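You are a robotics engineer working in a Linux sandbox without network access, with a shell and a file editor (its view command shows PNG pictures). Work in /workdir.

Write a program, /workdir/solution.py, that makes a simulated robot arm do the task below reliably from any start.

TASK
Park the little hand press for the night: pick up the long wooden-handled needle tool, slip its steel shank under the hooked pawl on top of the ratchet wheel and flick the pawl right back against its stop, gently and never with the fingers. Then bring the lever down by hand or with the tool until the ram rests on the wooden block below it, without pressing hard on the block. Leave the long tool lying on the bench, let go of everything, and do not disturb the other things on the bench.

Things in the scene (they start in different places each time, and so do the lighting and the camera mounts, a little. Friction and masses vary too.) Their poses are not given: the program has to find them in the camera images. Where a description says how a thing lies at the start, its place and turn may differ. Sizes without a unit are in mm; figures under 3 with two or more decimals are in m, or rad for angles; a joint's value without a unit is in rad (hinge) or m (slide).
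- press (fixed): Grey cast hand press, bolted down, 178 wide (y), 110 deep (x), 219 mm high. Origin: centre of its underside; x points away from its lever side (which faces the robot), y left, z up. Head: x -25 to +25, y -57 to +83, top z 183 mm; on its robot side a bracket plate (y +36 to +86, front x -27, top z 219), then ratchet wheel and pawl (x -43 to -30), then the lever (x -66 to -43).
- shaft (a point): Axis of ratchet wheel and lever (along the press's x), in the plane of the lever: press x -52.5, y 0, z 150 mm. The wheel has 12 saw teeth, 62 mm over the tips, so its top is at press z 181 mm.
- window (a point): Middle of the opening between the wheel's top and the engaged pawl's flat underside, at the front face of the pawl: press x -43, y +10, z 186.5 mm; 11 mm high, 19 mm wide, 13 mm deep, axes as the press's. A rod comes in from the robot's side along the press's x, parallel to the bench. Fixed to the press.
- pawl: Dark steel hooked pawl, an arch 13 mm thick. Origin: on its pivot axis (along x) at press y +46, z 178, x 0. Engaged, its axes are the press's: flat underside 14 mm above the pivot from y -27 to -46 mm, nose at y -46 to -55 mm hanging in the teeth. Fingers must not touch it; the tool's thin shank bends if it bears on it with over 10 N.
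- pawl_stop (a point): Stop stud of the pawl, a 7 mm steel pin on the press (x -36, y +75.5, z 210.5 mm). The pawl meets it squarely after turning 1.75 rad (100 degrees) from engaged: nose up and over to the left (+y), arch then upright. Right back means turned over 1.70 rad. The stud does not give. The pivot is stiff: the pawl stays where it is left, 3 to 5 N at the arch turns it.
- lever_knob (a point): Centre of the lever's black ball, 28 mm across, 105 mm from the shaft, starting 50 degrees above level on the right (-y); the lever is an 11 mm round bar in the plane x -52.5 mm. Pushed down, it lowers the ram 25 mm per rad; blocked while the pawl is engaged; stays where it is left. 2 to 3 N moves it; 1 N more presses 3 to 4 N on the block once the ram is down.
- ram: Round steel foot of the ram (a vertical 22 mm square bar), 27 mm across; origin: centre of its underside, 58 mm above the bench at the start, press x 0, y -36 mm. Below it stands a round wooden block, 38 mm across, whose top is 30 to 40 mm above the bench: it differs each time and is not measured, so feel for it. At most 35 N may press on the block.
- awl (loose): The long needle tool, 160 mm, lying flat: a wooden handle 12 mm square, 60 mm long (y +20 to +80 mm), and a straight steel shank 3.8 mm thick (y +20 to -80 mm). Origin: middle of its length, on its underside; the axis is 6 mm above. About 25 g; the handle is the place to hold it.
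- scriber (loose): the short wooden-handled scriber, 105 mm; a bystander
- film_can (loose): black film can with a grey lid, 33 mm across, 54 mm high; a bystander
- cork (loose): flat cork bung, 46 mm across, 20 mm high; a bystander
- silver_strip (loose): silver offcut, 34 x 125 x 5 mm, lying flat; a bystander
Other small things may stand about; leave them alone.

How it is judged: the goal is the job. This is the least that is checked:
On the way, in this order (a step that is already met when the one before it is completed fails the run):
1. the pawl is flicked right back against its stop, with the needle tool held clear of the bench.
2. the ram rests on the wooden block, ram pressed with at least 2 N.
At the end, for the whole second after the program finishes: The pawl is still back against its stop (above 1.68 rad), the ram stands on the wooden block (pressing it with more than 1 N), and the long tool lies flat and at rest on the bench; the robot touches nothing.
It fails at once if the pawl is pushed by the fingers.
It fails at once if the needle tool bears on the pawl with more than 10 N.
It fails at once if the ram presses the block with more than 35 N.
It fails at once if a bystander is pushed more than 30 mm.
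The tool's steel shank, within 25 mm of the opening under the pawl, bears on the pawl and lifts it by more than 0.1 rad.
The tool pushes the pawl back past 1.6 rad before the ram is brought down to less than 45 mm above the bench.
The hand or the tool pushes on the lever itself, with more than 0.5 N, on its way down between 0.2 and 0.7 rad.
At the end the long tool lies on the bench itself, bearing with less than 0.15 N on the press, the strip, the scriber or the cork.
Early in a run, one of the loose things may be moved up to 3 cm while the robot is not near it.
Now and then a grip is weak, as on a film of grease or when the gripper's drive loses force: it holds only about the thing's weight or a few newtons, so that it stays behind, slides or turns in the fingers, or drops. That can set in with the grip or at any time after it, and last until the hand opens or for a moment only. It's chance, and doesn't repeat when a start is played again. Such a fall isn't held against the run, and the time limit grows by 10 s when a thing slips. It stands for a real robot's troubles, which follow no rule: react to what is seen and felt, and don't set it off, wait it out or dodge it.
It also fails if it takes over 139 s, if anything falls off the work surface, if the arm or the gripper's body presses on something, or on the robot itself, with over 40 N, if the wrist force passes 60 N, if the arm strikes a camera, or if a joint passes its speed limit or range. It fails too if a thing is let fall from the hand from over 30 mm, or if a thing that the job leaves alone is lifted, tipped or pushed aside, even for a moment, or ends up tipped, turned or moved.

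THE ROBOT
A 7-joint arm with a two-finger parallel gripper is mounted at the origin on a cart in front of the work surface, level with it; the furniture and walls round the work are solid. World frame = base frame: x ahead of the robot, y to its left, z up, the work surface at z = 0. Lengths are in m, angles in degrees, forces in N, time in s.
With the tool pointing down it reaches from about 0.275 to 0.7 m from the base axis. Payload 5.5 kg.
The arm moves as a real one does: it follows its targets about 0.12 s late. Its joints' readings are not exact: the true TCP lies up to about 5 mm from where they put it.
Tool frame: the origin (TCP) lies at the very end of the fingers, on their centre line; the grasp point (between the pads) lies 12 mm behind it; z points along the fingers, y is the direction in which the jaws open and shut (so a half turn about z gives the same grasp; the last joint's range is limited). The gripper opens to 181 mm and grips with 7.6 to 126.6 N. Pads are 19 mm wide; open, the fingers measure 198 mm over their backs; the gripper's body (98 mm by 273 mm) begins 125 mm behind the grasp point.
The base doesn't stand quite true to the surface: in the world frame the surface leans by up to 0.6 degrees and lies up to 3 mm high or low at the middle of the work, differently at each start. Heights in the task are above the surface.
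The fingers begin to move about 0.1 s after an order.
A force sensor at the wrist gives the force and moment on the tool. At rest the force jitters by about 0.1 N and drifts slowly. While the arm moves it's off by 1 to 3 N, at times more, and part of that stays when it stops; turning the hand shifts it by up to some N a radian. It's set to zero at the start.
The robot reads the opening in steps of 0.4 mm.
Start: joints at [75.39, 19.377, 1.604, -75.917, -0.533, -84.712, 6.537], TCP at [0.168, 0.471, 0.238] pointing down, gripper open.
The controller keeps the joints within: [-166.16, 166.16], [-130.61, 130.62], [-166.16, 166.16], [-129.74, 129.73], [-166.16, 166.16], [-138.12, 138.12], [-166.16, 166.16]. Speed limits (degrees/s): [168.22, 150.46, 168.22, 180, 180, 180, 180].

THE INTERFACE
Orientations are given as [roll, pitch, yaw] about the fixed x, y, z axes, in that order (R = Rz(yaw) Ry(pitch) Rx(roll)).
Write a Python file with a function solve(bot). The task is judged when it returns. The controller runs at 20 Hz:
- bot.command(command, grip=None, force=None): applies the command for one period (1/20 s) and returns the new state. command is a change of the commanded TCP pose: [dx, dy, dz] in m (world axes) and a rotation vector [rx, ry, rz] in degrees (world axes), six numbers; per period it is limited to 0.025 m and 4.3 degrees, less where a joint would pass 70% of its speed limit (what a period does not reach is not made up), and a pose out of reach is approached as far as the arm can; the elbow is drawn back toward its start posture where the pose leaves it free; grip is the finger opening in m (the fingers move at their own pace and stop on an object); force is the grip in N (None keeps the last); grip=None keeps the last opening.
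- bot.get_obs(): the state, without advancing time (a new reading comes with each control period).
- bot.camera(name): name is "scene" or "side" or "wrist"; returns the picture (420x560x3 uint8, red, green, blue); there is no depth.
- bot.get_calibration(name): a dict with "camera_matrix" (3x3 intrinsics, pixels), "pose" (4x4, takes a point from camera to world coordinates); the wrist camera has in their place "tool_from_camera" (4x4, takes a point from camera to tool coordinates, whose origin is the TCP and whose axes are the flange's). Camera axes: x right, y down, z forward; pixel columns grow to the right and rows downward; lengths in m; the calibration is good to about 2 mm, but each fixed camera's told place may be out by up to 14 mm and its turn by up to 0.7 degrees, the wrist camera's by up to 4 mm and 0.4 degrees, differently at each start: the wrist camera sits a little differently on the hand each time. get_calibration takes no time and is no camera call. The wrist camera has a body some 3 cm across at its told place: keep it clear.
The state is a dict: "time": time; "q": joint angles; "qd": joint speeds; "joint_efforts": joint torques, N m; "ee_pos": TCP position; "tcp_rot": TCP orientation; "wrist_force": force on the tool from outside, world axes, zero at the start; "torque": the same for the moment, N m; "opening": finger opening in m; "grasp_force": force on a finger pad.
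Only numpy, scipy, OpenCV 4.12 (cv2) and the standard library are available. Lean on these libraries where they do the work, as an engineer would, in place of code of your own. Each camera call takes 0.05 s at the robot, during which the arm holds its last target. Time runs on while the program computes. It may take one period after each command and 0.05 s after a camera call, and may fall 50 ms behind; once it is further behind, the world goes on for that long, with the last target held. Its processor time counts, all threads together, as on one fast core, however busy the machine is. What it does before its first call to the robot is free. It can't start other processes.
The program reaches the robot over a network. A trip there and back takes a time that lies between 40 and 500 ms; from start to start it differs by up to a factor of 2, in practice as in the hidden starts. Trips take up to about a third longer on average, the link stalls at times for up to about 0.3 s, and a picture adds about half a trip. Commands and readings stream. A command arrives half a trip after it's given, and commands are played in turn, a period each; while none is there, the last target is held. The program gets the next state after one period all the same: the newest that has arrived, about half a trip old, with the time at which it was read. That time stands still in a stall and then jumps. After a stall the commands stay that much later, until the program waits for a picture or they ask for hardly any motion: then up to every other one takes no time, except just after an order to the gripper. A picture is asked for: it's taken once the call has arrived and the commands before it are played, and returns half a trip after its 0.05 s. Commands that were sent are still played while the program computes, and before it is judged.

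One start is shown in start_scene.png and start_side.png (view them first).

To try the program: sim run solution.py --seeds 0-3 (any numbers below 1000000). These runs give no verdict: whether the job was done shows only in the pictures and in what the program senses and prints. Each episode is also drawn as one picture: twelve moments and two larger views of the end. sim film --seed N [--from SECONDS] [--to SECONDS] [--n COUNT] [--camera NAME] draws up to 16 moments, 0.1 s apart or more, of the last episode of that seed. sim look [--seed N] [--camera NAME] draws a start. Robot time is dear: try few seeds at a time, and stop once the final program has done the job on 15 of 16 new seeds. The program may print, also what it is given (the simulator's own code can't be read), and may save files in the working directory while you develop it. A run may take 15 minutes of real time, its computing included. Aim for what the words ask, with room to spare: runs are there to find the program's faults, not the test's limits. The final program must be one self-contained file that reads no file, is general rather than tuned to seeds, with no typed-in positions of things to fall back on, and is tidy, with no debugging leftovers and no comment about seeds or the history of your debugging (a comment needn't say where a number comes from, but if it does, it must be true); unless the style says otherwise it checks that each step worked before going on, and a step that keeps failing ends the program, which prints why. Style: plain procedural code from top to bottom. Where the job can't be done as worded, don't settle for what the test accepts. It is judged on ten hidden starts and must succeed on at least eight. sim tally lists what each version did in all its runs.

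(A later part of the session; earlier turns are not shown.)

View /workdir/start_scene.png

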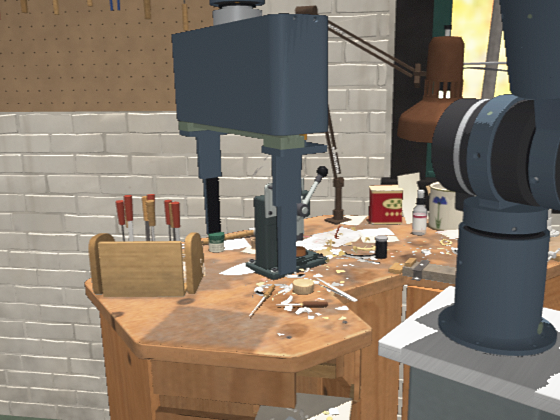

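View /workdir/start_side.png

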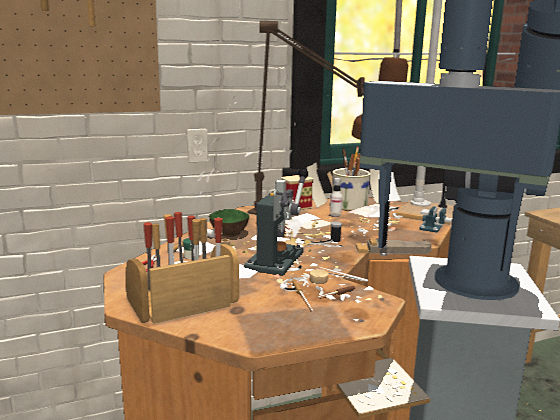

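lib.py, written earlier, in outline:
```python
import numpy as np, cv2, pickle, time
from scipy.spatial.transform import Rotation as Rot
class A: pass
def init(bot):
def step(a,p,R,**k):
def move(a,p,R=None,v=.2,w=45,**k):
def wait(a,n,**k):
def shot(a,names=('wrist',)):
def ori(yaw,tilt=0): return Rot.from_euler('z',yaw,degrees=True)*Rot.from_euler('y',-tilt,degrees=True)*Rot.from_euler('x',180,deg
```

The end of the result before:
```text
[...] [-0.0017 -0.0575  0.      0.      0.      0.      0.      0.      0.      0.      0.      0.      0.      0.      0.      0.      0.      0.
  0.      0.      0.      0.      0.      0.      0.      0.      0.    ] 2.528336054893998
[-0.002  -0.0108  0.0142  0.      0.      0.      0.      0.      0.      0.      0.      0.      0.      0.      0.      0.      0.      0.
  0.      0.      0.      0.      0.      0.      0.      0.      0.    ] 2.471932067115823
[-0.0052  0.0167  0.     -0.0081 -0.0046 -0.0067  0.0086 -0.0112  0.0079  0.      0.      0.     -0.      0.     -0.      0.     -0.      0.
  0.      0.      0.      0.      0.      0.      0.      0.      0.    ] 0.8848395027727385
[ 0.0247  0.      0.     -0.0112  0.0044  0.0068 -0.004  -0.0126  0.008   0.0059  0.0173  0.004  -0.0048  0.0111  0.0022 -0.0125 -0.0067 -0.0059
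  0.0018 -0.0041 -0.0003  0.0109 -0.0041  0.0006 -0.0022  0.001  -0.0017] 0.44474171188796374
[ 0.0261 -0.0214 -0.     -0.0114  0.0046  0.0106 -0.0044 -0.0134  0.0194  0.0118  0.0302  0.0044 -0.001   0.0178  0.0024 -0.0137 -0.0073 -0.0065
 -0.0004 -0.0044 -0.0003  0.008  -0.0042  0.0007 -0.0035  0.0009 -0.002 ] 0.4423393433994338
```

```bash
cd /workdir; cat > b2.py <<'E'
def solve(bot):
    a=init(bot)
    move(a,[.40,.2,.30],ori(0))
    c=np.array([.46,-.08,.235])
    move(a,c+[0,0,.05],ori(0),grip=.012);move(a,c);shot(a);shot(a)
    for d in ([-.04,0,0],[0,0,0],[0,.04,0],[0,0,0],[0,-.02,.02],[0,0,0],[0,0,.05],[0,0,0],[-.05,0,0],[-.05,0,-.05],[-.07,0,-.05],[-.05,0,-.05],[-.05,.05,-.02]):
        move(a,c+d,v=.1);shot(a)
    move(a,[.44,-.08,.30])
    for p,R in (([.54,-.08,.28],ori(0)),([.54,-.0,.28],ori(0)),([.54,-.14,.28],ori(0)),([.46,-.08,.27],ori(0,20)),([.47,-.08,.25],ori(0,40)),([.48,-.03,.27],ori(-30,30)),([.48,-.12,.29],ori(30,30))):
        move(a,p,R,v=.12,w=30);shot(a)
    save(a,'m')
E
cat lib.py b2.py > p1.py; sim run p1.py --seeds 0; python3 - <<'E'
import pickle,cv2,numpy as np
D=pickle.load(open('/workdir/d/m_456000.pk','rb'))
ims=[s['im']['wrist'][:305,:,::-1] for s in D['shots']]
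ims=[ims[i] for i in (0,2,4,8,10,11,12,14,15,16,17,18,19,20,21)]
cv2.imwrite('/workdir/d/m.png',np.vstack([np.hstack(ims[i:i+3]) for i in range(0,len(ims),3)]))
E
```

View /workdir/d/m.png

```text
seed 0: stopped at 37.47 s: the arm or the gripper's body pressed on something with over 40 N (gripper body/arm wrist3 on bench_lamp_c14) (37.47 s)
  peaks (forces smoothed over 0.04 s; joint_speed as a share of its limit): {'wrist_N': 46.15, 'joint_speed': 0.26}
  printed:
    6.225 [ 0.4603 -0.0795  0.2349] [ 0.0003  0.0005 -0.0001] [  3.5003  18.052   -9.4018 -79.4521   2.9437 -82.7435  -5.8604] [ 5.8069 -6.2395 -0.0755]
    7.175 [ 0.4602 -0.0797  0.2355] [0.0002 0.0003 0.0005] [  2.5895  17.5576  -8.1014 -79.8471   2.4691 -82.6971  -5.4512] [ 5.6825 -5.6738 -0.1154]
    8.775 [ 0.4201 -0.0796  0.2352] [0.0001 0.0004 0.0002] [  2.7623  12.1965  -7.847  -86.7054   1.6617 -81.1864  -5.1824] [ 6.262  -6.15   -0.1229]
    10.375 [ 0.4608 -0.0797  0.2349] [ 0.0008  0.0003 -0.0001] [ -0.0224  16.6382  -4.4395 -80.7752   1.2751 -82.6103  -4.445 ] [ 5.8819 -6.1646  0.0814]
    11.9417 [ 0.4602 -0.0386  0.2352] [0.0002 0.0014 0.0002] [  3.727   15.3323  -2.5536 -82.2994   0.6791 -82.3641   1.0425] [ 6.2857 -5.9289 -0.0998]
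    13.6 [ 0.46   -0.0803  0.2348] [-0.     -0.0003 -0.0002] [ -1.1454  16.1768  -2.9682 -81.2849   0.7985 -82.5719  -4.0742] [ 5.781  -5.8821 -0.1168]
    15.0417 [ 0.4609 -0.0991  0.2555] [0.0009 0.0009 0.0005] [ -4.1716  16.1769  -2.164  -77.8199   0.6822 -85.9194  -6.3499] [ 5.6336 -5.9712 -0.3585]
    16.4 [ 0.4603 -0.0791  0.2355] [0.0003 0.0009 0.0005] [ -1.9642  15.7574  -1.6969 -81.6175   0.4678 -82.5679  -3.735 ] [ 5.5942 -5.9739  0.0813]
    18.2 [ 0.4601 -0.0797  0.2854] [0.0001 0.0003 0.0004] [ -3.2448  14.9283  -0.0917 -74.4722   0.0259 -90.5423  -3.3326] [ 5.7071 -5.9717 -0.2698]
    20.0083 [ 0.4604 -0.0797  0.2355] [0.0004 0.0003 0.0005] [ -2.5109  15.5963  -1.0591 -81.7816   0.2812 -82.5469  -3.5702] [ 6.1426 -5.7469  0.0594]
    21.725 [ 0.4103 -0.0798  0.2361] [0.0003 0.0002 0.0011] [ -0.792    9.5671  -3.4709 -89.4235   0.5916 -80.8702  -4.3008] [ 5.983  -5.745   0.1421]
    23.5917 [ 0.41   -0.0797  0.1853] [0.     0.0003 0.0003] [  0.0815  11.4786  -4.5456 -95.6519   0.9485 -72.862   -4.6452] [ 5.862  -5.926   0.0851]
    25.0667 [ 0.3901 -0.0797  0.1856] [0.0001 0.0003 0.0006] [  0.9983   9.1667  -5.6361 -98.4606   0.9476 -72.3397  -4.8466] [ 5.9751 -5.9392 -0.052 ]
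    26.4917 [ 0.4099 -0.0799  0.1849] [-0.0001  0.0001 -0.0001] [  0.4601  11.6674  -5.0136 -95.528    1.0506 -72.8628  -4.758 ] [ 5.8111 -6.0157  0.2879]
    28.4167 [ 0.4108 -0.0284  0.2159] [0.0008 0.0016 0.0009] [  6.0322   9.1436  -3.0279 -93.2353   0.4987 -77.4935   2.756 ] [ 5.5862 -5.855   0.3343]
    31.725 [ 0.5406 -0.0797  0.2798] [ 0.0006  0.0003 -0.0002] [ -5.3612  25.3292   4.4289 -60.1923  -1.8909 -94.528   -1.504 ] [ 5.9036 -5.9585  0.0112]
    33.7417 [0.5402 0.0005 0.2804] [0.0002 0.0005 0.0004] [  2.0359  23.8675   6.1697 -62.207   -2.5101 -93.9892   7.4868] [ 6.0329 -5.9327 -0.1635]
    36.6333 [ 0.5384 -0.1413  0.28  ] [-0.0016 -0.0013  0.    ] [-12.4765  26.7545   5.777  -57.8214  -2.5207 -95.6494  -7.2117] [-14.6438  -4.6336   1.7952]
seed 0 drawn, picture: /workdir/pics/film_3_0.png
1 run
Traceback (most recent call last):
  File "<stdin>", line 2, in <module>
FileNotFoundError: [Errno 2] No such file or directory: '/workdir/d/m_456000.pk'
```

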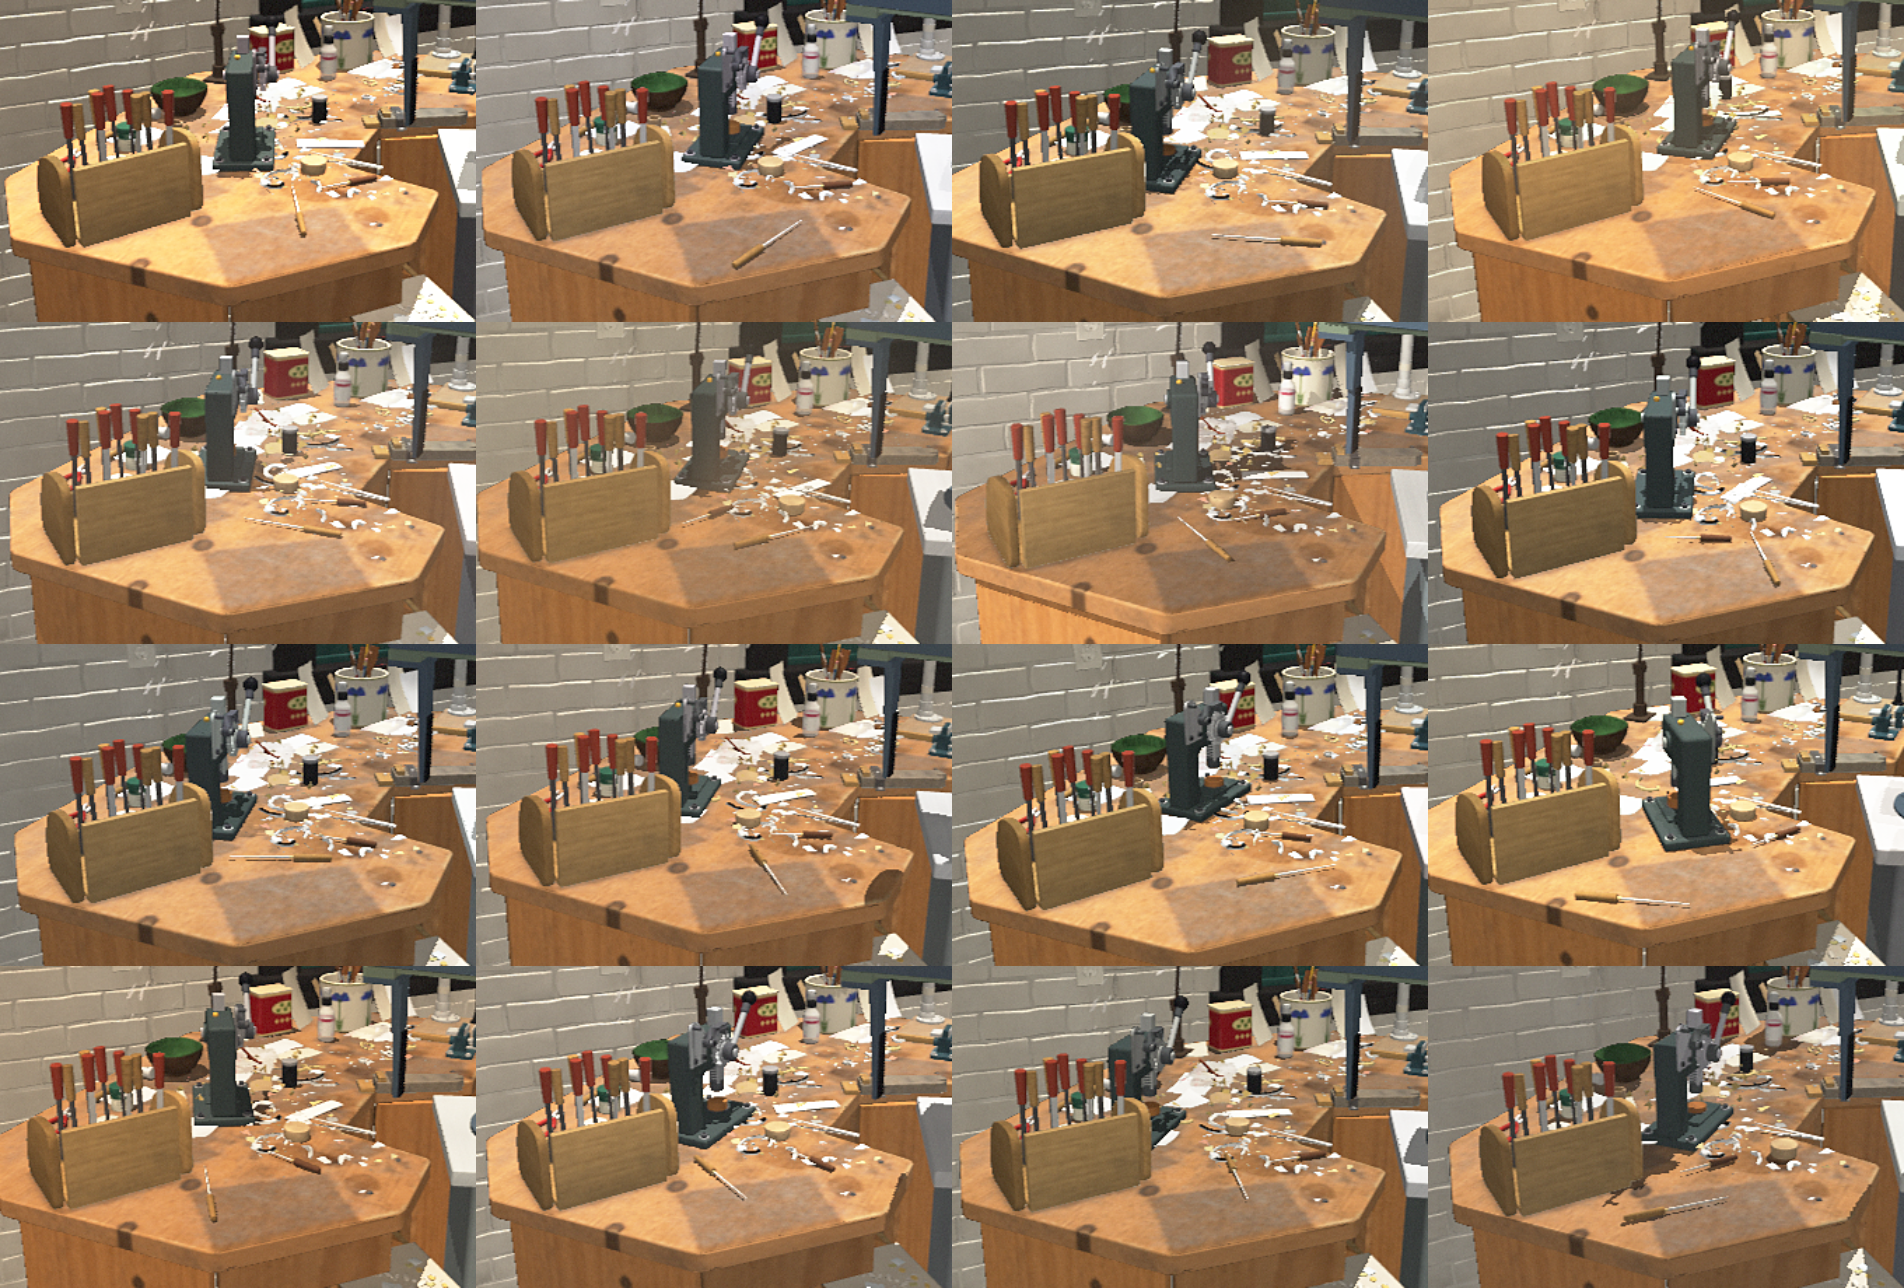

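```bash
cd /workdir; python3 - <<'E'
import pickle,cv2,numpy as np
D=pickle.load(open('/workdir/d/s_456000.pk','rb'))
s=D['shots'][1]['im'];t=D['shots'][0]['im']
f=lambda a:cv2.resize(a[:260,200:500,::-1],None,fx=3,fy=3,interpolation=cv2.INTER_CUBIC)
cv2.imwrite('d/m.png',np.vstack([np.hstack([f(s['scene']),f(s['side'])]),np.hstack([f(t['scene']),f(t['side'])])]))
E
```

View /workdir/d/m.png

View /workdir/pics/film_3_0.png

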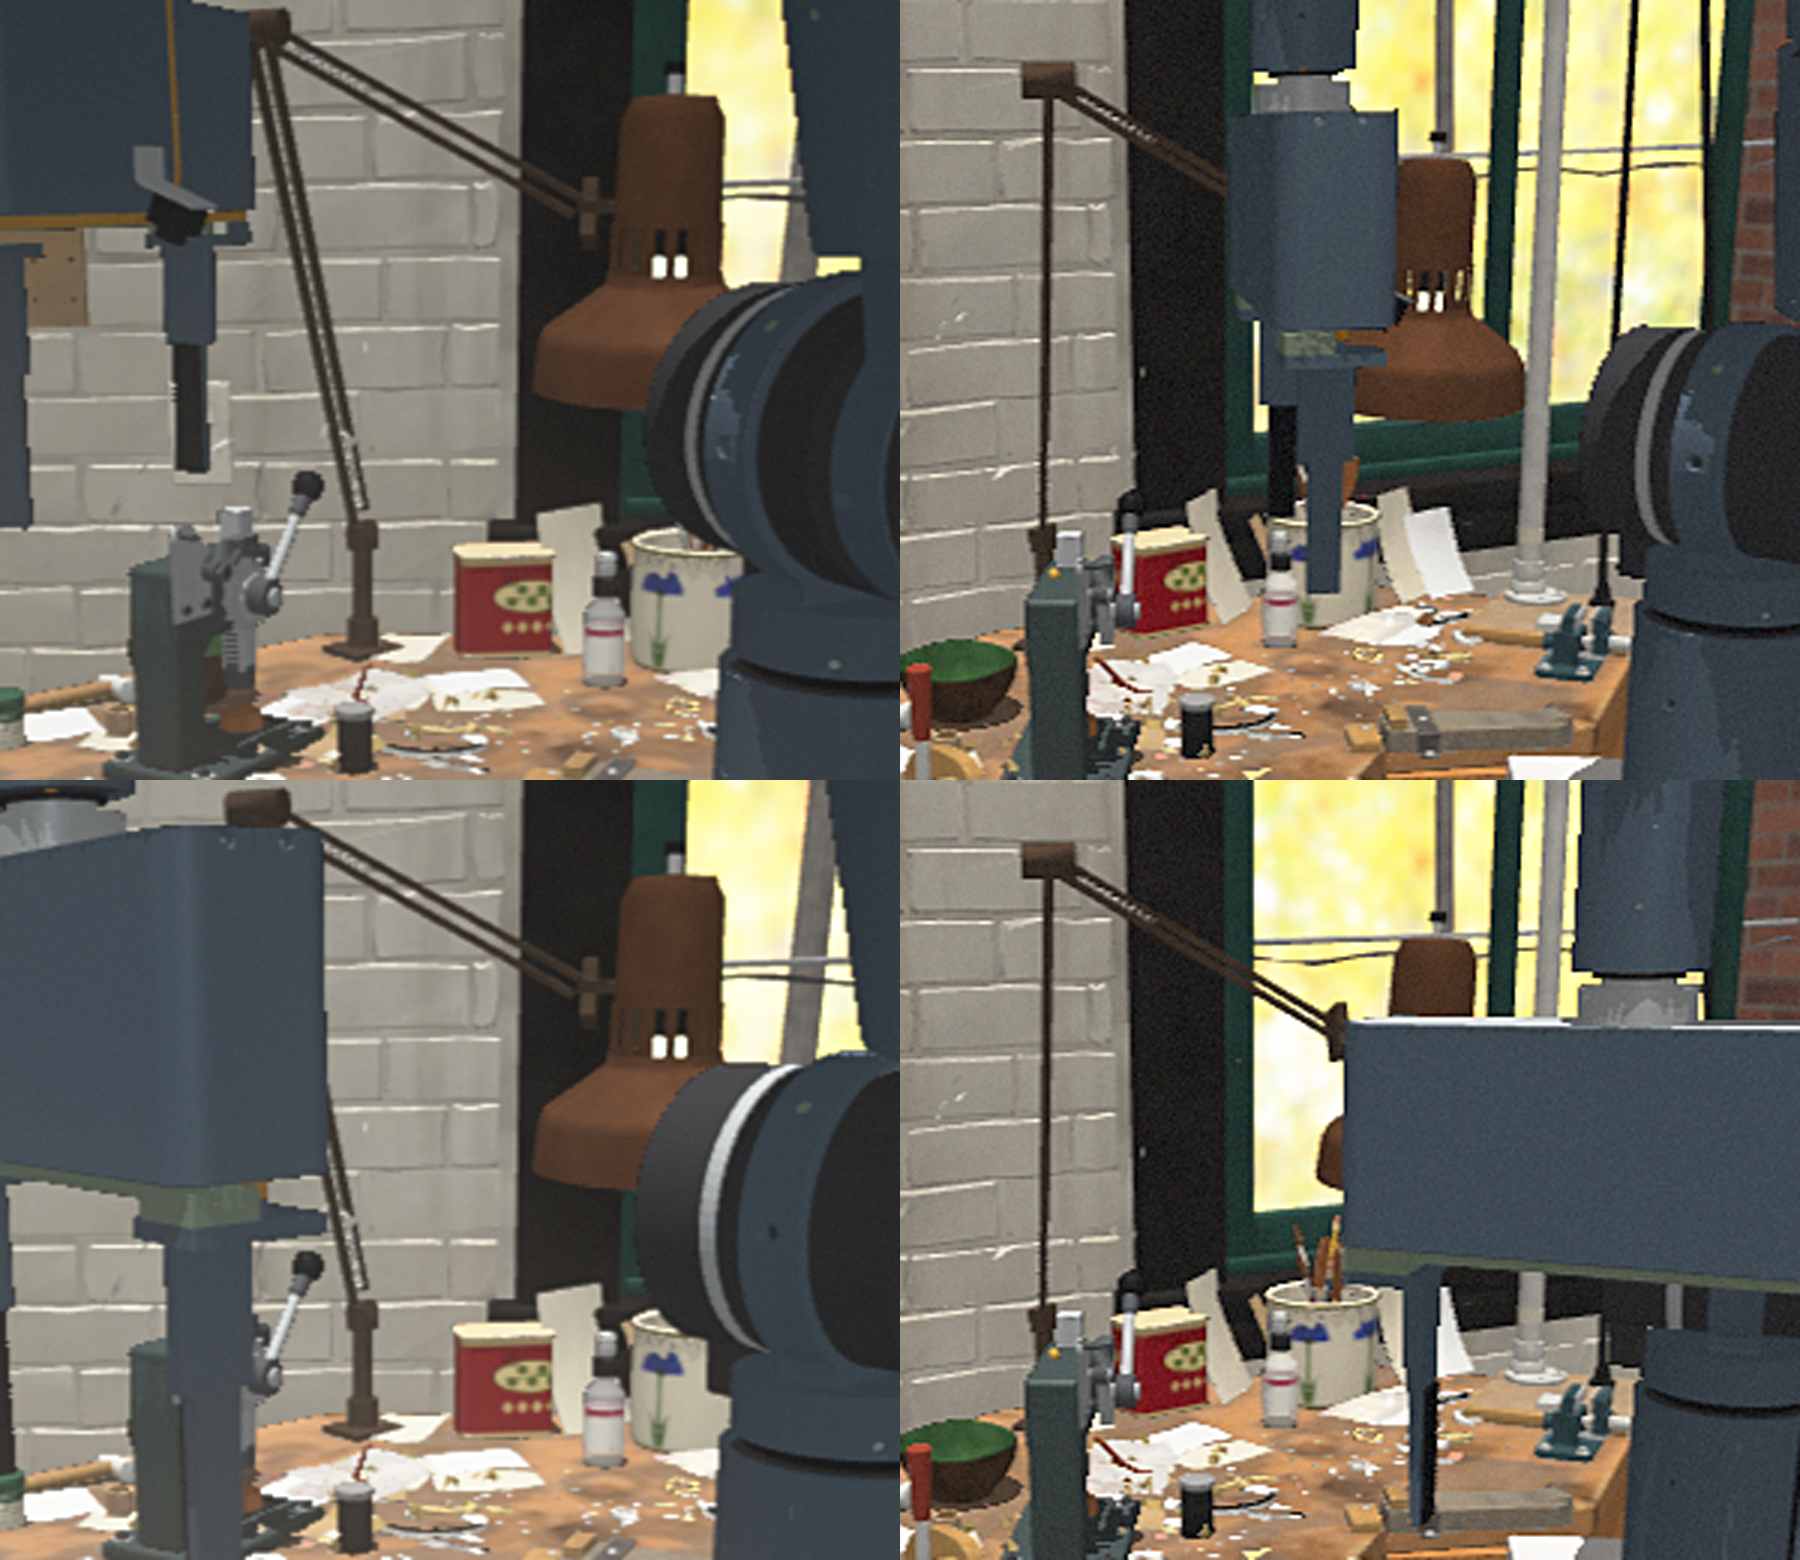

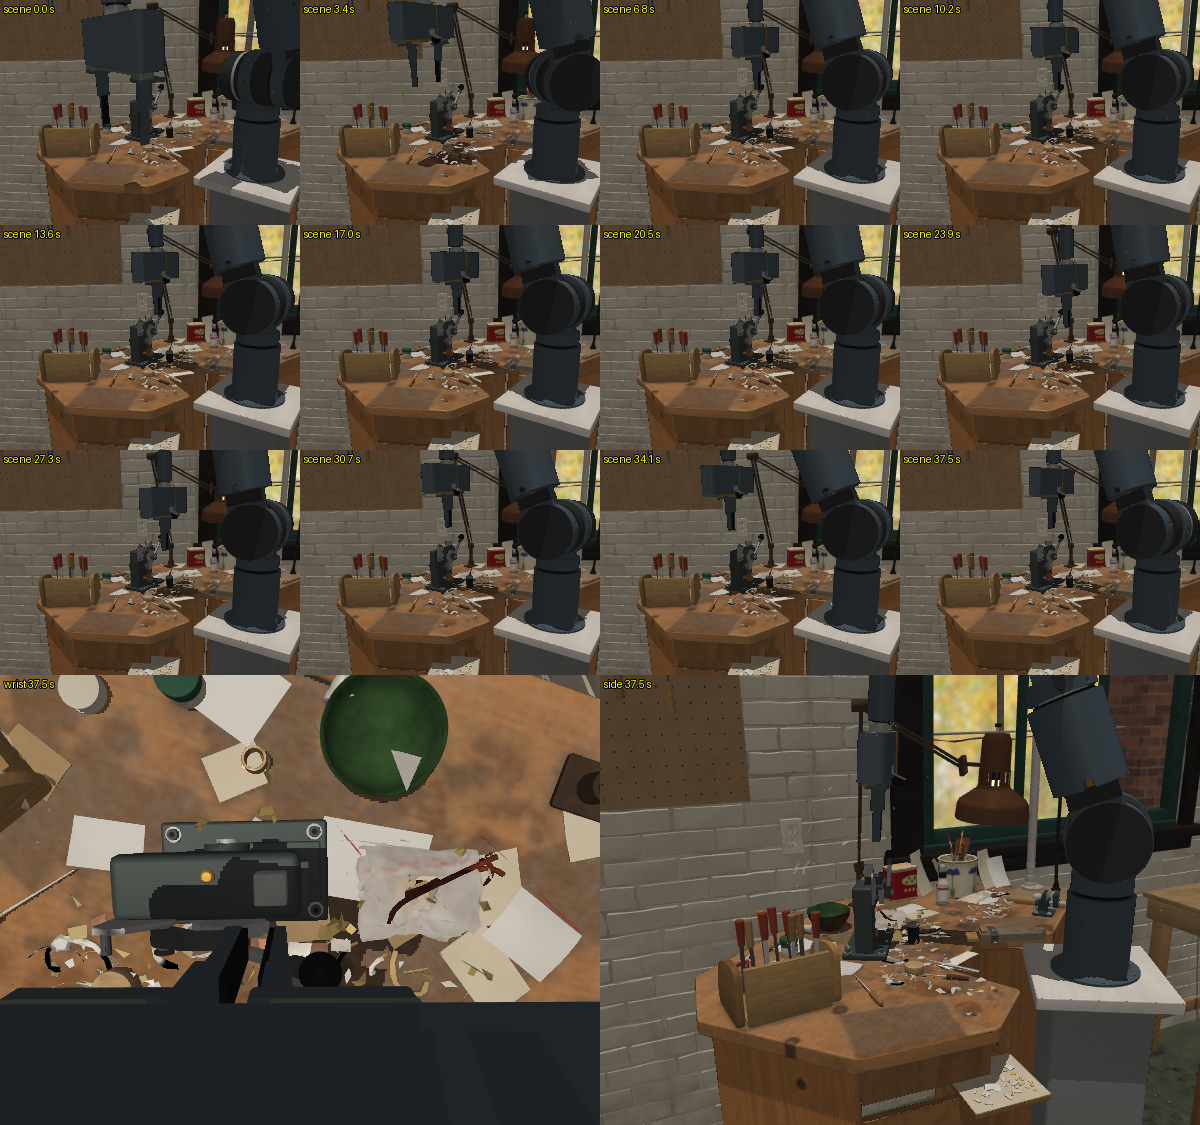

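```bash
cd /workdir; cat > t.py <<'E'
from lib import *
from scipy.optimize import least_squares
D=pickle.load(open('d/s_456000.pk','rb'));c=D['cal']
def proj(T,p,K):
    c=T[:3,:3].T@(p-T[:3,3]);return (K@c)[:2]/c[2]
for n,a,b in [('top',(258,28),(1048,80)),('neck',(590,213),(1338,252)),('base',(362,650),(1040,645)),('hinge',(362,535),(1040,540)),('headtop',(673,100),(1433,160)),('rim',(662,390),(1420,400)),('knob',(308,487),(1130,503))]:
  a=np.array(a)/3+[200,0];b=(np.array(b)-[900,0])/3+[200,0]
  r=least_squares(lambda p:np.r_[proj(c['scene']['pose'],p,c['scene']['camera_matrix'])-a,proj(c['side']['pose'],p,c['side']['camera_matrix'])-b],[.5,0,.1]);print(n,r.x,r.fun)
# press and awl places in the looked-at starts
P=c['side']['pose'];K=c['side']['camera_matrix']
caps=[(236,62),(712,62),(1149,74),(1685,58),(217,380),(712,380),(1181,381),(1663,399),(206,718),(676,717),(1180,711),(1681,721),(218,1018),(684,1037),(1126,1041),(1666,1032)]
for i,(u,v) in enumerate(caps):
    p=[(u%476)/1.4+90,(v%322)/1.4+150,1];d=P[:3,:3]@np.linalg.solve(K,p);print(i+5,P[:3,3]+d*(.187-P[2,3])/d[2])
E
python3 t.py
```

```text
top [ 0.5777 -0.2517  0.589 ] [-0.2345  2.4114  0.3816 -2.5699]
neck [ 0.3161 -0.3488  0.4313] [-0.2279  2.1468  0.2844 -2.53  ]
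base [ 0.6573 -0.5303 -0.0357] [-0.2749  2.0587  0.0049 -2.2304]
hinge [ 0.6519 -0.5241  0.0945] [-0.2878  2.2705  0.0722 -2.4543]
headtop [ 0.2309 -0.3066  0.5156] [-0.1697  1.7149  0.2944 -2.0811]
rim [ 0.234  -0.313   0.2943] [-0.2299  1.9813  0.1748 -2.4079]
knob [ 0.5032 -0.2042  0.2116] [-0.2316  1.8643  0.0813 -2.0547]
5 [0.5207 0.0064 0.187 ]
6 [0.5207 0.0064 0.187 ]
7 [0.5735 0.0843 0.187 ]
8 [ 0.4876 -0.0227  0.187 ]
9 [ 0.5589 -0.0167  0.187 ]
10 [ 0.525  -0.0196  0.187 ]
11 [ 0.5364 -0.012   0.187 ]
12 [0.5077 0.0957 0.187 ]
13 [0.5586 0.083  0.187 ]
14 [0.5697 0.0781 0.187 ]
15 [0.5293 0.0386 0.187 ]
16 [0.4783 0.0932 0.187 ]
17 [ 0.5648 -0.0576  0.187 ]
18 [0.5587 0.0654 0.187 ]
19 [0.6104 0.0933 0.187 ]
20 [0.5132 0.0311 0.187 ]
```

```bash
cd /workdir; cat > b2.py <<'E'
def solve(bot):
    a=init(bot)
    move(a,[.40,.2,.30],ori(0))
    c=np.array([.46,-.08,.235])
    move(a,c+[0,0,.04],ori(0),grip=.012);move(a,c);shot(a);shot(a)
    for d in ([-.04,0,0],[0,0,0],[0,.04,0],[0,0,0],[0,0,.04],[0,0,0],[-.05,0,0],[-.05,0,-.05],[-.07,0,-.05],[-.05,0,-.05],[-.05,.05,-.02]):
        move(a,c+d,v=.1);shot(a)
    save(a,'m')
    move(a,[.44,-.04,.28],grip=.18)
    for p,R in (([.53,-.06,.27],ori(0)),([.53,.02,.27],ori(0)),([.46,-.06,.27],ori(0,20)),([.47,-.06,.26],ori(0,40)),([.48,-.03,.27],ori(-40,30)),([.49,-.08,.27],ori(-80,25))):
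        move(a,p,R,v=.12,w=30);shot(a);save(a,'m')
E
cat lib.py b2.py > p1.py; sim run p1.py --seeds 0 | tail -16; python3 - <<'E'
import pickle,cv2,numpy as np
D=pickle.load(open('/workdir/d/m_456000.pk','rb'))
ims=[s['im']['wrist'][:305,:,::-1] for s in D['shots']]
ims=[ims[i] for i in (0,2,4,9,10,12,13,14,15,16,17,18)]
cv2.imwrite('/workdir/d/m.png',np.vstack([np.hstack(ims[i:i+3]) for i in range(0,len(ims),3)]))
E
```

View /workdir/d/m.png

```text
    24.9167 [ 0.4105 -0.0293  0.216 ] [0.0005 0.0007 0.001 ] [  6.137    9.1748  -3.2789 -93.2096   0.5267 -77.4954   2.7448] [ 5.7291 -6.0145 -0.0303]
    saved 456000
    27.8417 [ 0.5305 -0.0597  0.2698] [ 0.0005  0.0003 -0.0002] [ -2.7432  23.6112   3.3299 -64.5214  -1.3298 -91.8988   0.1785] [ 5.7277 -5.845  -0.0342]
    saved 456000
    29.9 [0.5302 0.0204 0.2705] [0.0002 0.0004 0.0005] [  4.7053  22.575    5.2255 -65.8209  -2.0188 -91.6186   9.4641] [ 5.7748 -5.8786 -0.1606]
    saved 456000
    32.4 [ 0.4601 -0.0597  0.2708] [0.0001 0.0003 0.0008] [   7.678    -4.2461   -8.0464 -102.5132   -0.4967  -61.5761   -0.2957] [ 5.6842 -5.6323  2.5705]
    saved 456000
    34.3917 [ 0.4705 -0.0602  0.2607] [ 0.0005 -0.0002  0.0007] [   6.9703  -20.4834   -6.0135 -129.4109   -4.901   -30.954     3.8769] [ 4.543  -6.0536  4.8409]
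    saved 456000
    37.5417 [ 0.4801 -0.0306  0.271 ] [ 0.0001 -0.0006  0.001 ] [  21.4775   -4.408     6.4575 -113.783   -30.9392  -61.9021   80.3145] [  4.6395 -10.8152   3.8071]
    saved 456000
    40.6167 [ 0.4897 -0.0811  0.2712] [-0.0003 -0.0011  0.0012] [ 20.7195  15.9824  -1.9826 -86.8579 -24.4604 -81.776  103.0814] [  1.0463 -13.2798   3.1174]
    saved 456000
seed 0 drawn, picture: /workdir/pics/film_4_0.png
1 run
```

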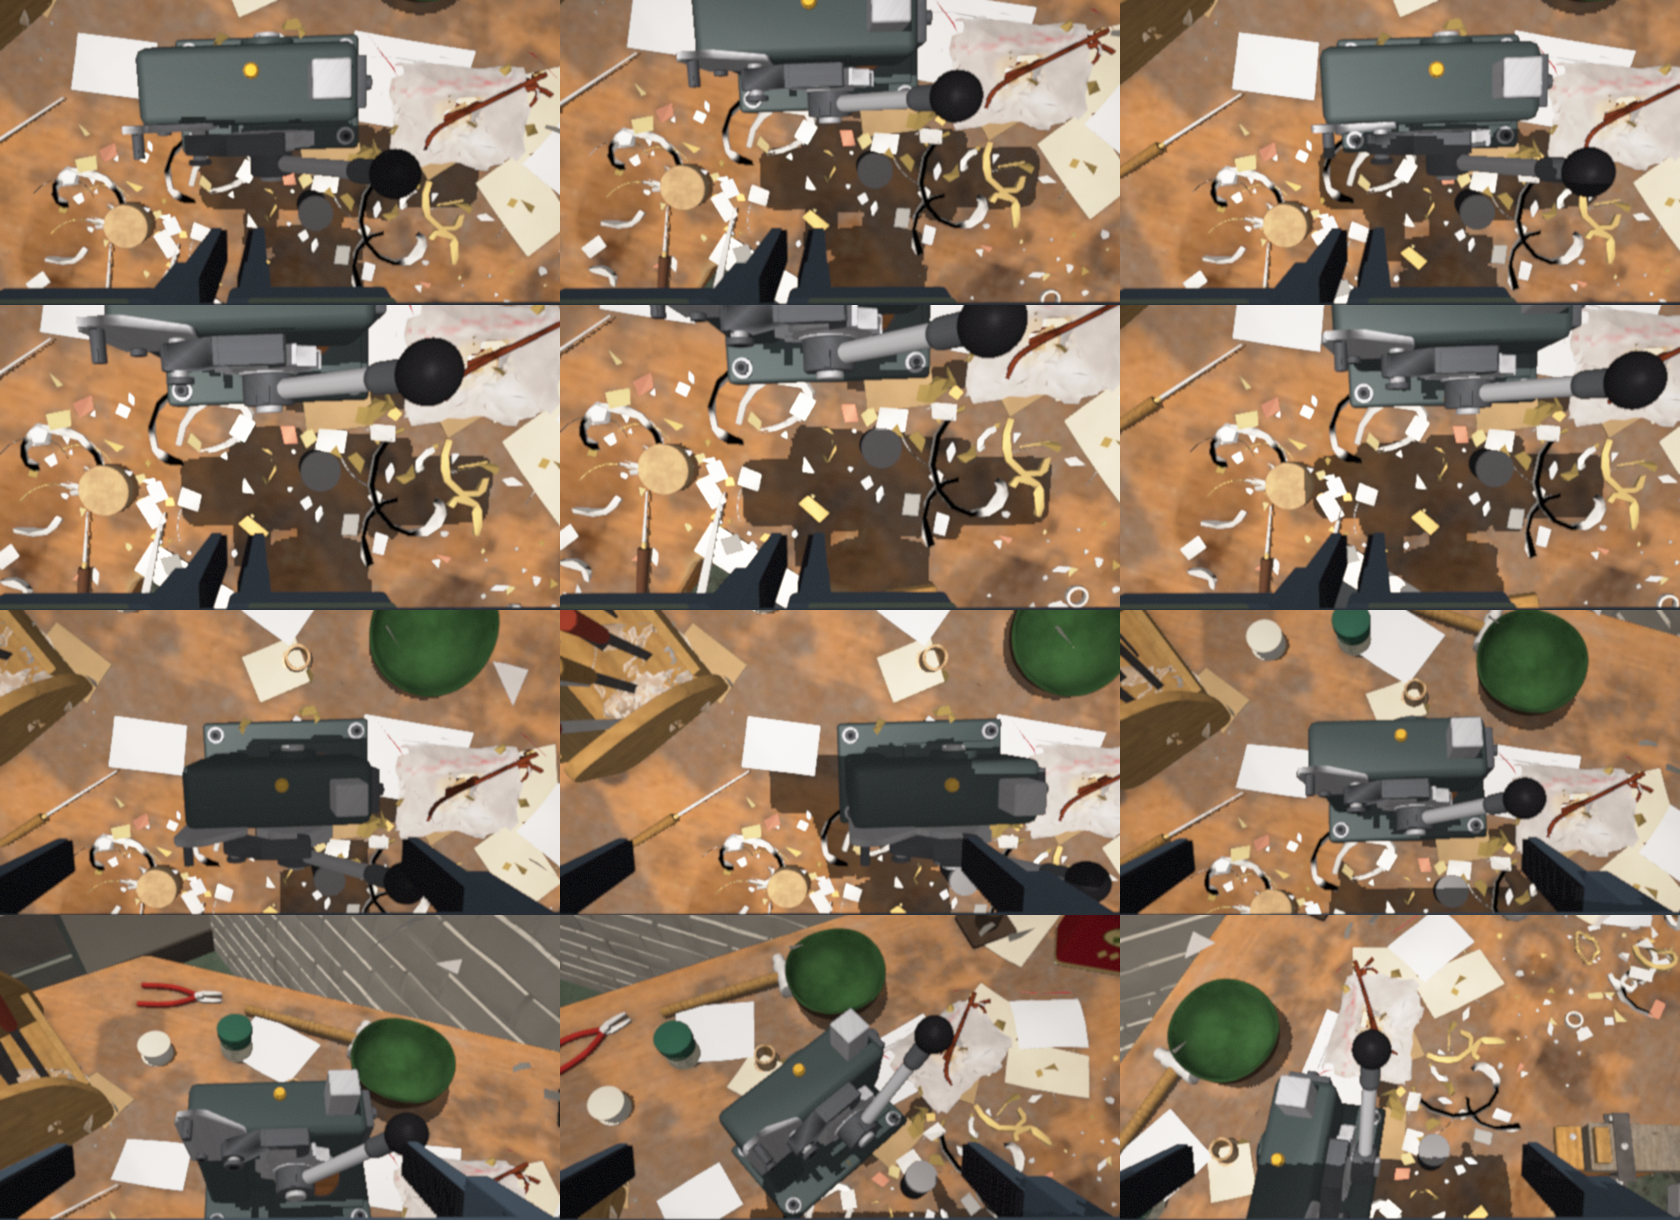

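```bash
cd /workdir; cat > ba.py <<'E'
from lib import *
from scipy.optimize import least_squares
from scipy.sparse import lil_matrix
D=pickle.load(open('d/m_456000.pk','rb'));S=D['shots']+pickle.load(open('d/s_456000.pk','rb'))['shots'][1:]
K=D['cal']['wrist']['camera_matrix'];TC=D['cal']['wrist']['tool_from_camera']
def tool(i):
    o=S[i]['o'];T=np.eye(4);T[:3,:3]=Rot.from_euler('xyz',o['tcp_rot'],degrees=True).as_matrix();T[:3,3]=o['ee_pos'];return T
N=len(S);TT=np.array([tool(i) for i in range(N)])
sift=cv2.SIFT_create(contrastThreshold=.03,enable_precise_upscale=True);m=np.zeros((420,560),'uint8');m[:225]=1;m[220:280,290:390]=1;m[220:280,90:150]=1
F=[sift.detectAndCompute(cv2.cvtColor(s['im']['wrist'],cv2.COLOR_RGB2GRAY),m) for s in S]
def back(T,u,z=0):
    n=(u-K[:2,2])/K[0,0];d=np.c_[n,np.ones(len(n))]@T[:3,:3].T
    return (T[:3,3]+d*((z-T[2,3])/d[:,2:]))
par={}
def find(a):
    while par.setdefault(a,a)!=a:a=par[a]
    return a
for i in range(N):
  for j in range(i+1,N):
    g=[a for a,b in cv2.BFMatcher().knnMatch(F[i][1],F[j][1],k=2) if a.distance<.6*b.distance]
    if not g: continue
    u=np.array([F[i][0][a.queryIdx].pt for a in g]);v=np.array([F[j][0][a.trainIdx].pt for a in g])
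    e=np.linalg.norm(back(TT[i]@TC,u)-back(TT[j]@TC,v),axis=1)
    for a,ee in zip(g,e):
        if ee<.012: par[find((i,a.queryIdx))]=find((j,a.trainIdx))
tr={}
for a in list(par):tr.setdefault(find(a),[]).append(a)
tr=[t for t in tr.values() if len(t)>=7 and len({i for i,_ in t})==len(t) and max(i for i,_ in t)>12]
ci=np.array([i for t in tr for i,_ in t]);pi=np.array([k for k,t in enumerate(tr) for _ in t]);uv=np.array([F[i][0][j].pt for t in tr for i,j in t])
P0=np.array([back(TT[t[0][0]]@TC,np.array([F[t[0][0]][0][t[0][1]].pt]))[0] for t in tr]);print(len(tr),len(ci))
def se(x):
    T=np.tile(np.eye(4),(len(x),1,1));T[:,:3,:3]=Rot.from_rotvec(x[:,:3]).as_matrix();T[:,:3,3]=x[:,3:];return T
def cams(x): return TT@se(x[10:10+6*N].reshape(N,6))@TC@se(x[None,4:10])
def proj(x,C,P):
    c=np.einsum('nji,nj->ni',C[:,:3,:3],P-C[:,:3,3]);n=c[:,:2]/c[:,2:];n=n*(1+x[0]*(n**2).sum(1,keepdims=True));return n*K[0,0]*(1+x[1])+K[:2,2]+x[2:4]*100
def res(x):
    P=x[10+6*N:].reshape(-1,3)
    return np.r_[(proj(x,cams(x)[ci],P[pi])-uv).ravel()/.4,x[:10+6*N]/np.r_[1,.02,.03,.03,[.005]*3,[.003]*3,([.003]*3+[.002]*3)*N],P[:,2]/.02]
x0=np.r_[np.zeros(10+6*N),P0.ravel()];J=lil_matrix((len(res(x0)),len(x0)))
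for k in range(len(ci)):
    J[2*k:2*k+2,:10]=1;J[2*k:2*k+2,10+6*ci[k]:16+6*ci[k]]=1;J[2*k:2*k+2,10+6*N+3*pi[k]:13+6*N+3*pi[k]]=1
for k in range(10+6*N):J[2*len(ci)+k,k]=1
for k in range(len(tr)):J[2*len(ci)+10+6*N+k,12+6*N+3*k]=1
from scipy.optimize._numdiff import approx_derivative,group_columns
J=J.tocsr();gr=group_columns(J);x=x0
for it in range(25):
    r=res(x);A_=approx_derivative(res,x,sparsity=(J,gr));w=1/(1+r**2/2);w[2*len(ci):]=1
    H=(A_.T@A_.multiply(w[:,None])).toarray();x=x-np.linalg.solve(H,A_.T@(w*r))
print(x[:10],np.median(abs(r[:2*len(ci)]))*.4)
for i in range(N):print(i,S[i]['cp'],np.degrees(x[10+6*i:13+6*i]).round(2),(x[13+6*i:16+6*i]*1000).round(1),S[i]['o']['q'].round(0))
P=x[10+6*N:].reshape(-1,3);print(np.percentile(P[:,2],[10,50,90]))
pickle.dump((x[:4],cams(x),[s['im']['wrist'] for s in S],K,P),open('d/ba.pk','wb'))
E
python3 ba.py
```

```text
224 2407
[ 0.0006  0.0015 -0.0128  0.0068 -0.0003  0.0013  0.0033 -0.0007 -0.0047  0.0029] 0.11318658508137247
0 [ 0.46  -0.08   0.235] [-0.01 -0.08 -0.09] [ 1.2 -0.3  0.4] [  4.  18. -10. -79.   3. -83.  -6.]
1 [ 0.46  -0.08   0.235] [-0.   -0.03 -0.02] [ 0.8  0.2 -0.2] [  3.  18.  -8. -80.   3. -83.  -5.]
2 [ 0.42  -0.08   0.235] [-0.03  0.1   0.02] [ 0.1  0.4 -0.4] [  3.  12.  -8. -87.   2. -81.  -5.]
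3 [ 0.46  -0.08   0.235] [-0.03 -0.12 -0.02] [0.1 0.1 0.9] [  0.  17.  -5. -81.   1. -83.  -4.]
4 [ 0.46  -0.04   0.235] [-0.04 -0.03  0.  ] [ 0.7 -0.  -0.3] [  4.  15.  -3. -82.   1. -82.   1.]
5 [ 0.46  -0.08   0.235] [-0.07  0.04  0.08] [ 0.2  1.  -0.3] [ -1.  16.  -3. -81.   1. -83.  -4.]
6 [ 0.46  -0.08   0.275] [ 0.   -0.05 -0.02] [ 0.3 -0.   0.1] [ -2.  15.  -1. -76.   0. -89.  -4.]
7 [ 0.46  -0.08   0.235] [-0.06  0.09 -0.02] [ 1.   0.4 -0.6] [ -2.  16.  -2. -82.   0. -83.  -4.]
8 [ 0.41  -0.08   0.235] [0.02 0.02 0.01] [0.2 0.3 0.1] [ -0.  10.  -4. -89.   1. -81.  -4.]
9 [ 0.41  -0.08   0.185] [ 0.07 -0.01  0.  ] [0.4 0.3 0.6] [  0.  12.  -5. -96.   1. -73.  -5.]
10 [ 0.39  -0.08   0.185] [ 0.03  0.09 -0.03] [ 0.3 -0.2  0.5] [  1.   9.  -6. -98.   1. -72.  -5.]
11 [ 0.41  -0.08   0.185] [-0.01 -0.11 -0.05] [-0.1  0.1  1.5] [  1.  12.  -5. -95.   1. -73.  -5.]
12 [ 0.41  -0.03   0.215] [ 0.   -0.02 -0.11] [ 0.5 -0.9  0.5] [  6.   9.  -3. -93.   1. -77.   3.]
13 [ 0.53 -0.06  0.27] [ 0.03  0.05 -0.03] [ 0.6  0.5 -0.6] [ -3.  24.   3. -65.  -1. -92.   0.]
14 [0.53 0.02 0.27] [-0.08  0.05 -0.02] [ 0.8 -0.2 -0.8] [  5.  23.   5. -66.  -2. -92.   9.]
15 [ 0.46 -0.06  0.27] [0.08 0.   0.07] [-0.1  0.6  0.1] [   8.   -4.   -8. -103.   -0.  -62.   -0.]
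16 [ 0.47 -0.06  0.26] [-0.07 -0.13  0.01] [-3.   0.5 -0.6] [   7.  -20.   -6. -129.   -5.  -31.    4.]
17 [ 0.48 -0.03  0.27] [-0.01  0.02  0.14] [-0.1  0.4 -0. ] [  21.   -4.    6. -114.  -31.  -62.   80.]
18 [ 0.49 -0.08  0.27] [-0.02  0.13  0.24] [ 1.5 -0.1  0.9] [ 21.  16.  -2. -87. -24. -82. 103.]
19 [0.33 0.27 0.3 ] [ 0.07  0.1  -0.03] [ 1.4 -2.3 -1.2] [ 55.  12. -11. -76.   2. -92.  34.]
20 [0.4  0.15 0.3 ] [-0.02 -0.11 -0.12] [-1.   0.4  0.7] [ 37.  13. -12. -76.   3. -92.  25.]
21 [0.48 0.   0.31] [ 0.07 -0.17 -0.2 ] [-0.8 -1.9  1.3] [ 11.  19.  -7. -65.   2. -95.   4.]
22 [0.4 0.  0.3] [0.12 0.03 0.12] [-1.6  0.2 -0.1] [  24.  -20.   -6. -113.  -11.  -63.   21.]
23 [0.4  0.   0.27] [0.06 0.16 0.05] [ 0.5 -0.1 -1.2] [ -19.  -38.   16. -130.   16.  -52.   -8.]
24 [0.42 0.05 0.29] [-0.13 -0.08  0.06] [-2.5  0.5  0.1] [ -37.  -36.   52. -117.   12.  -67.   41.]
[-0.0041  0.001   0.0111]
```

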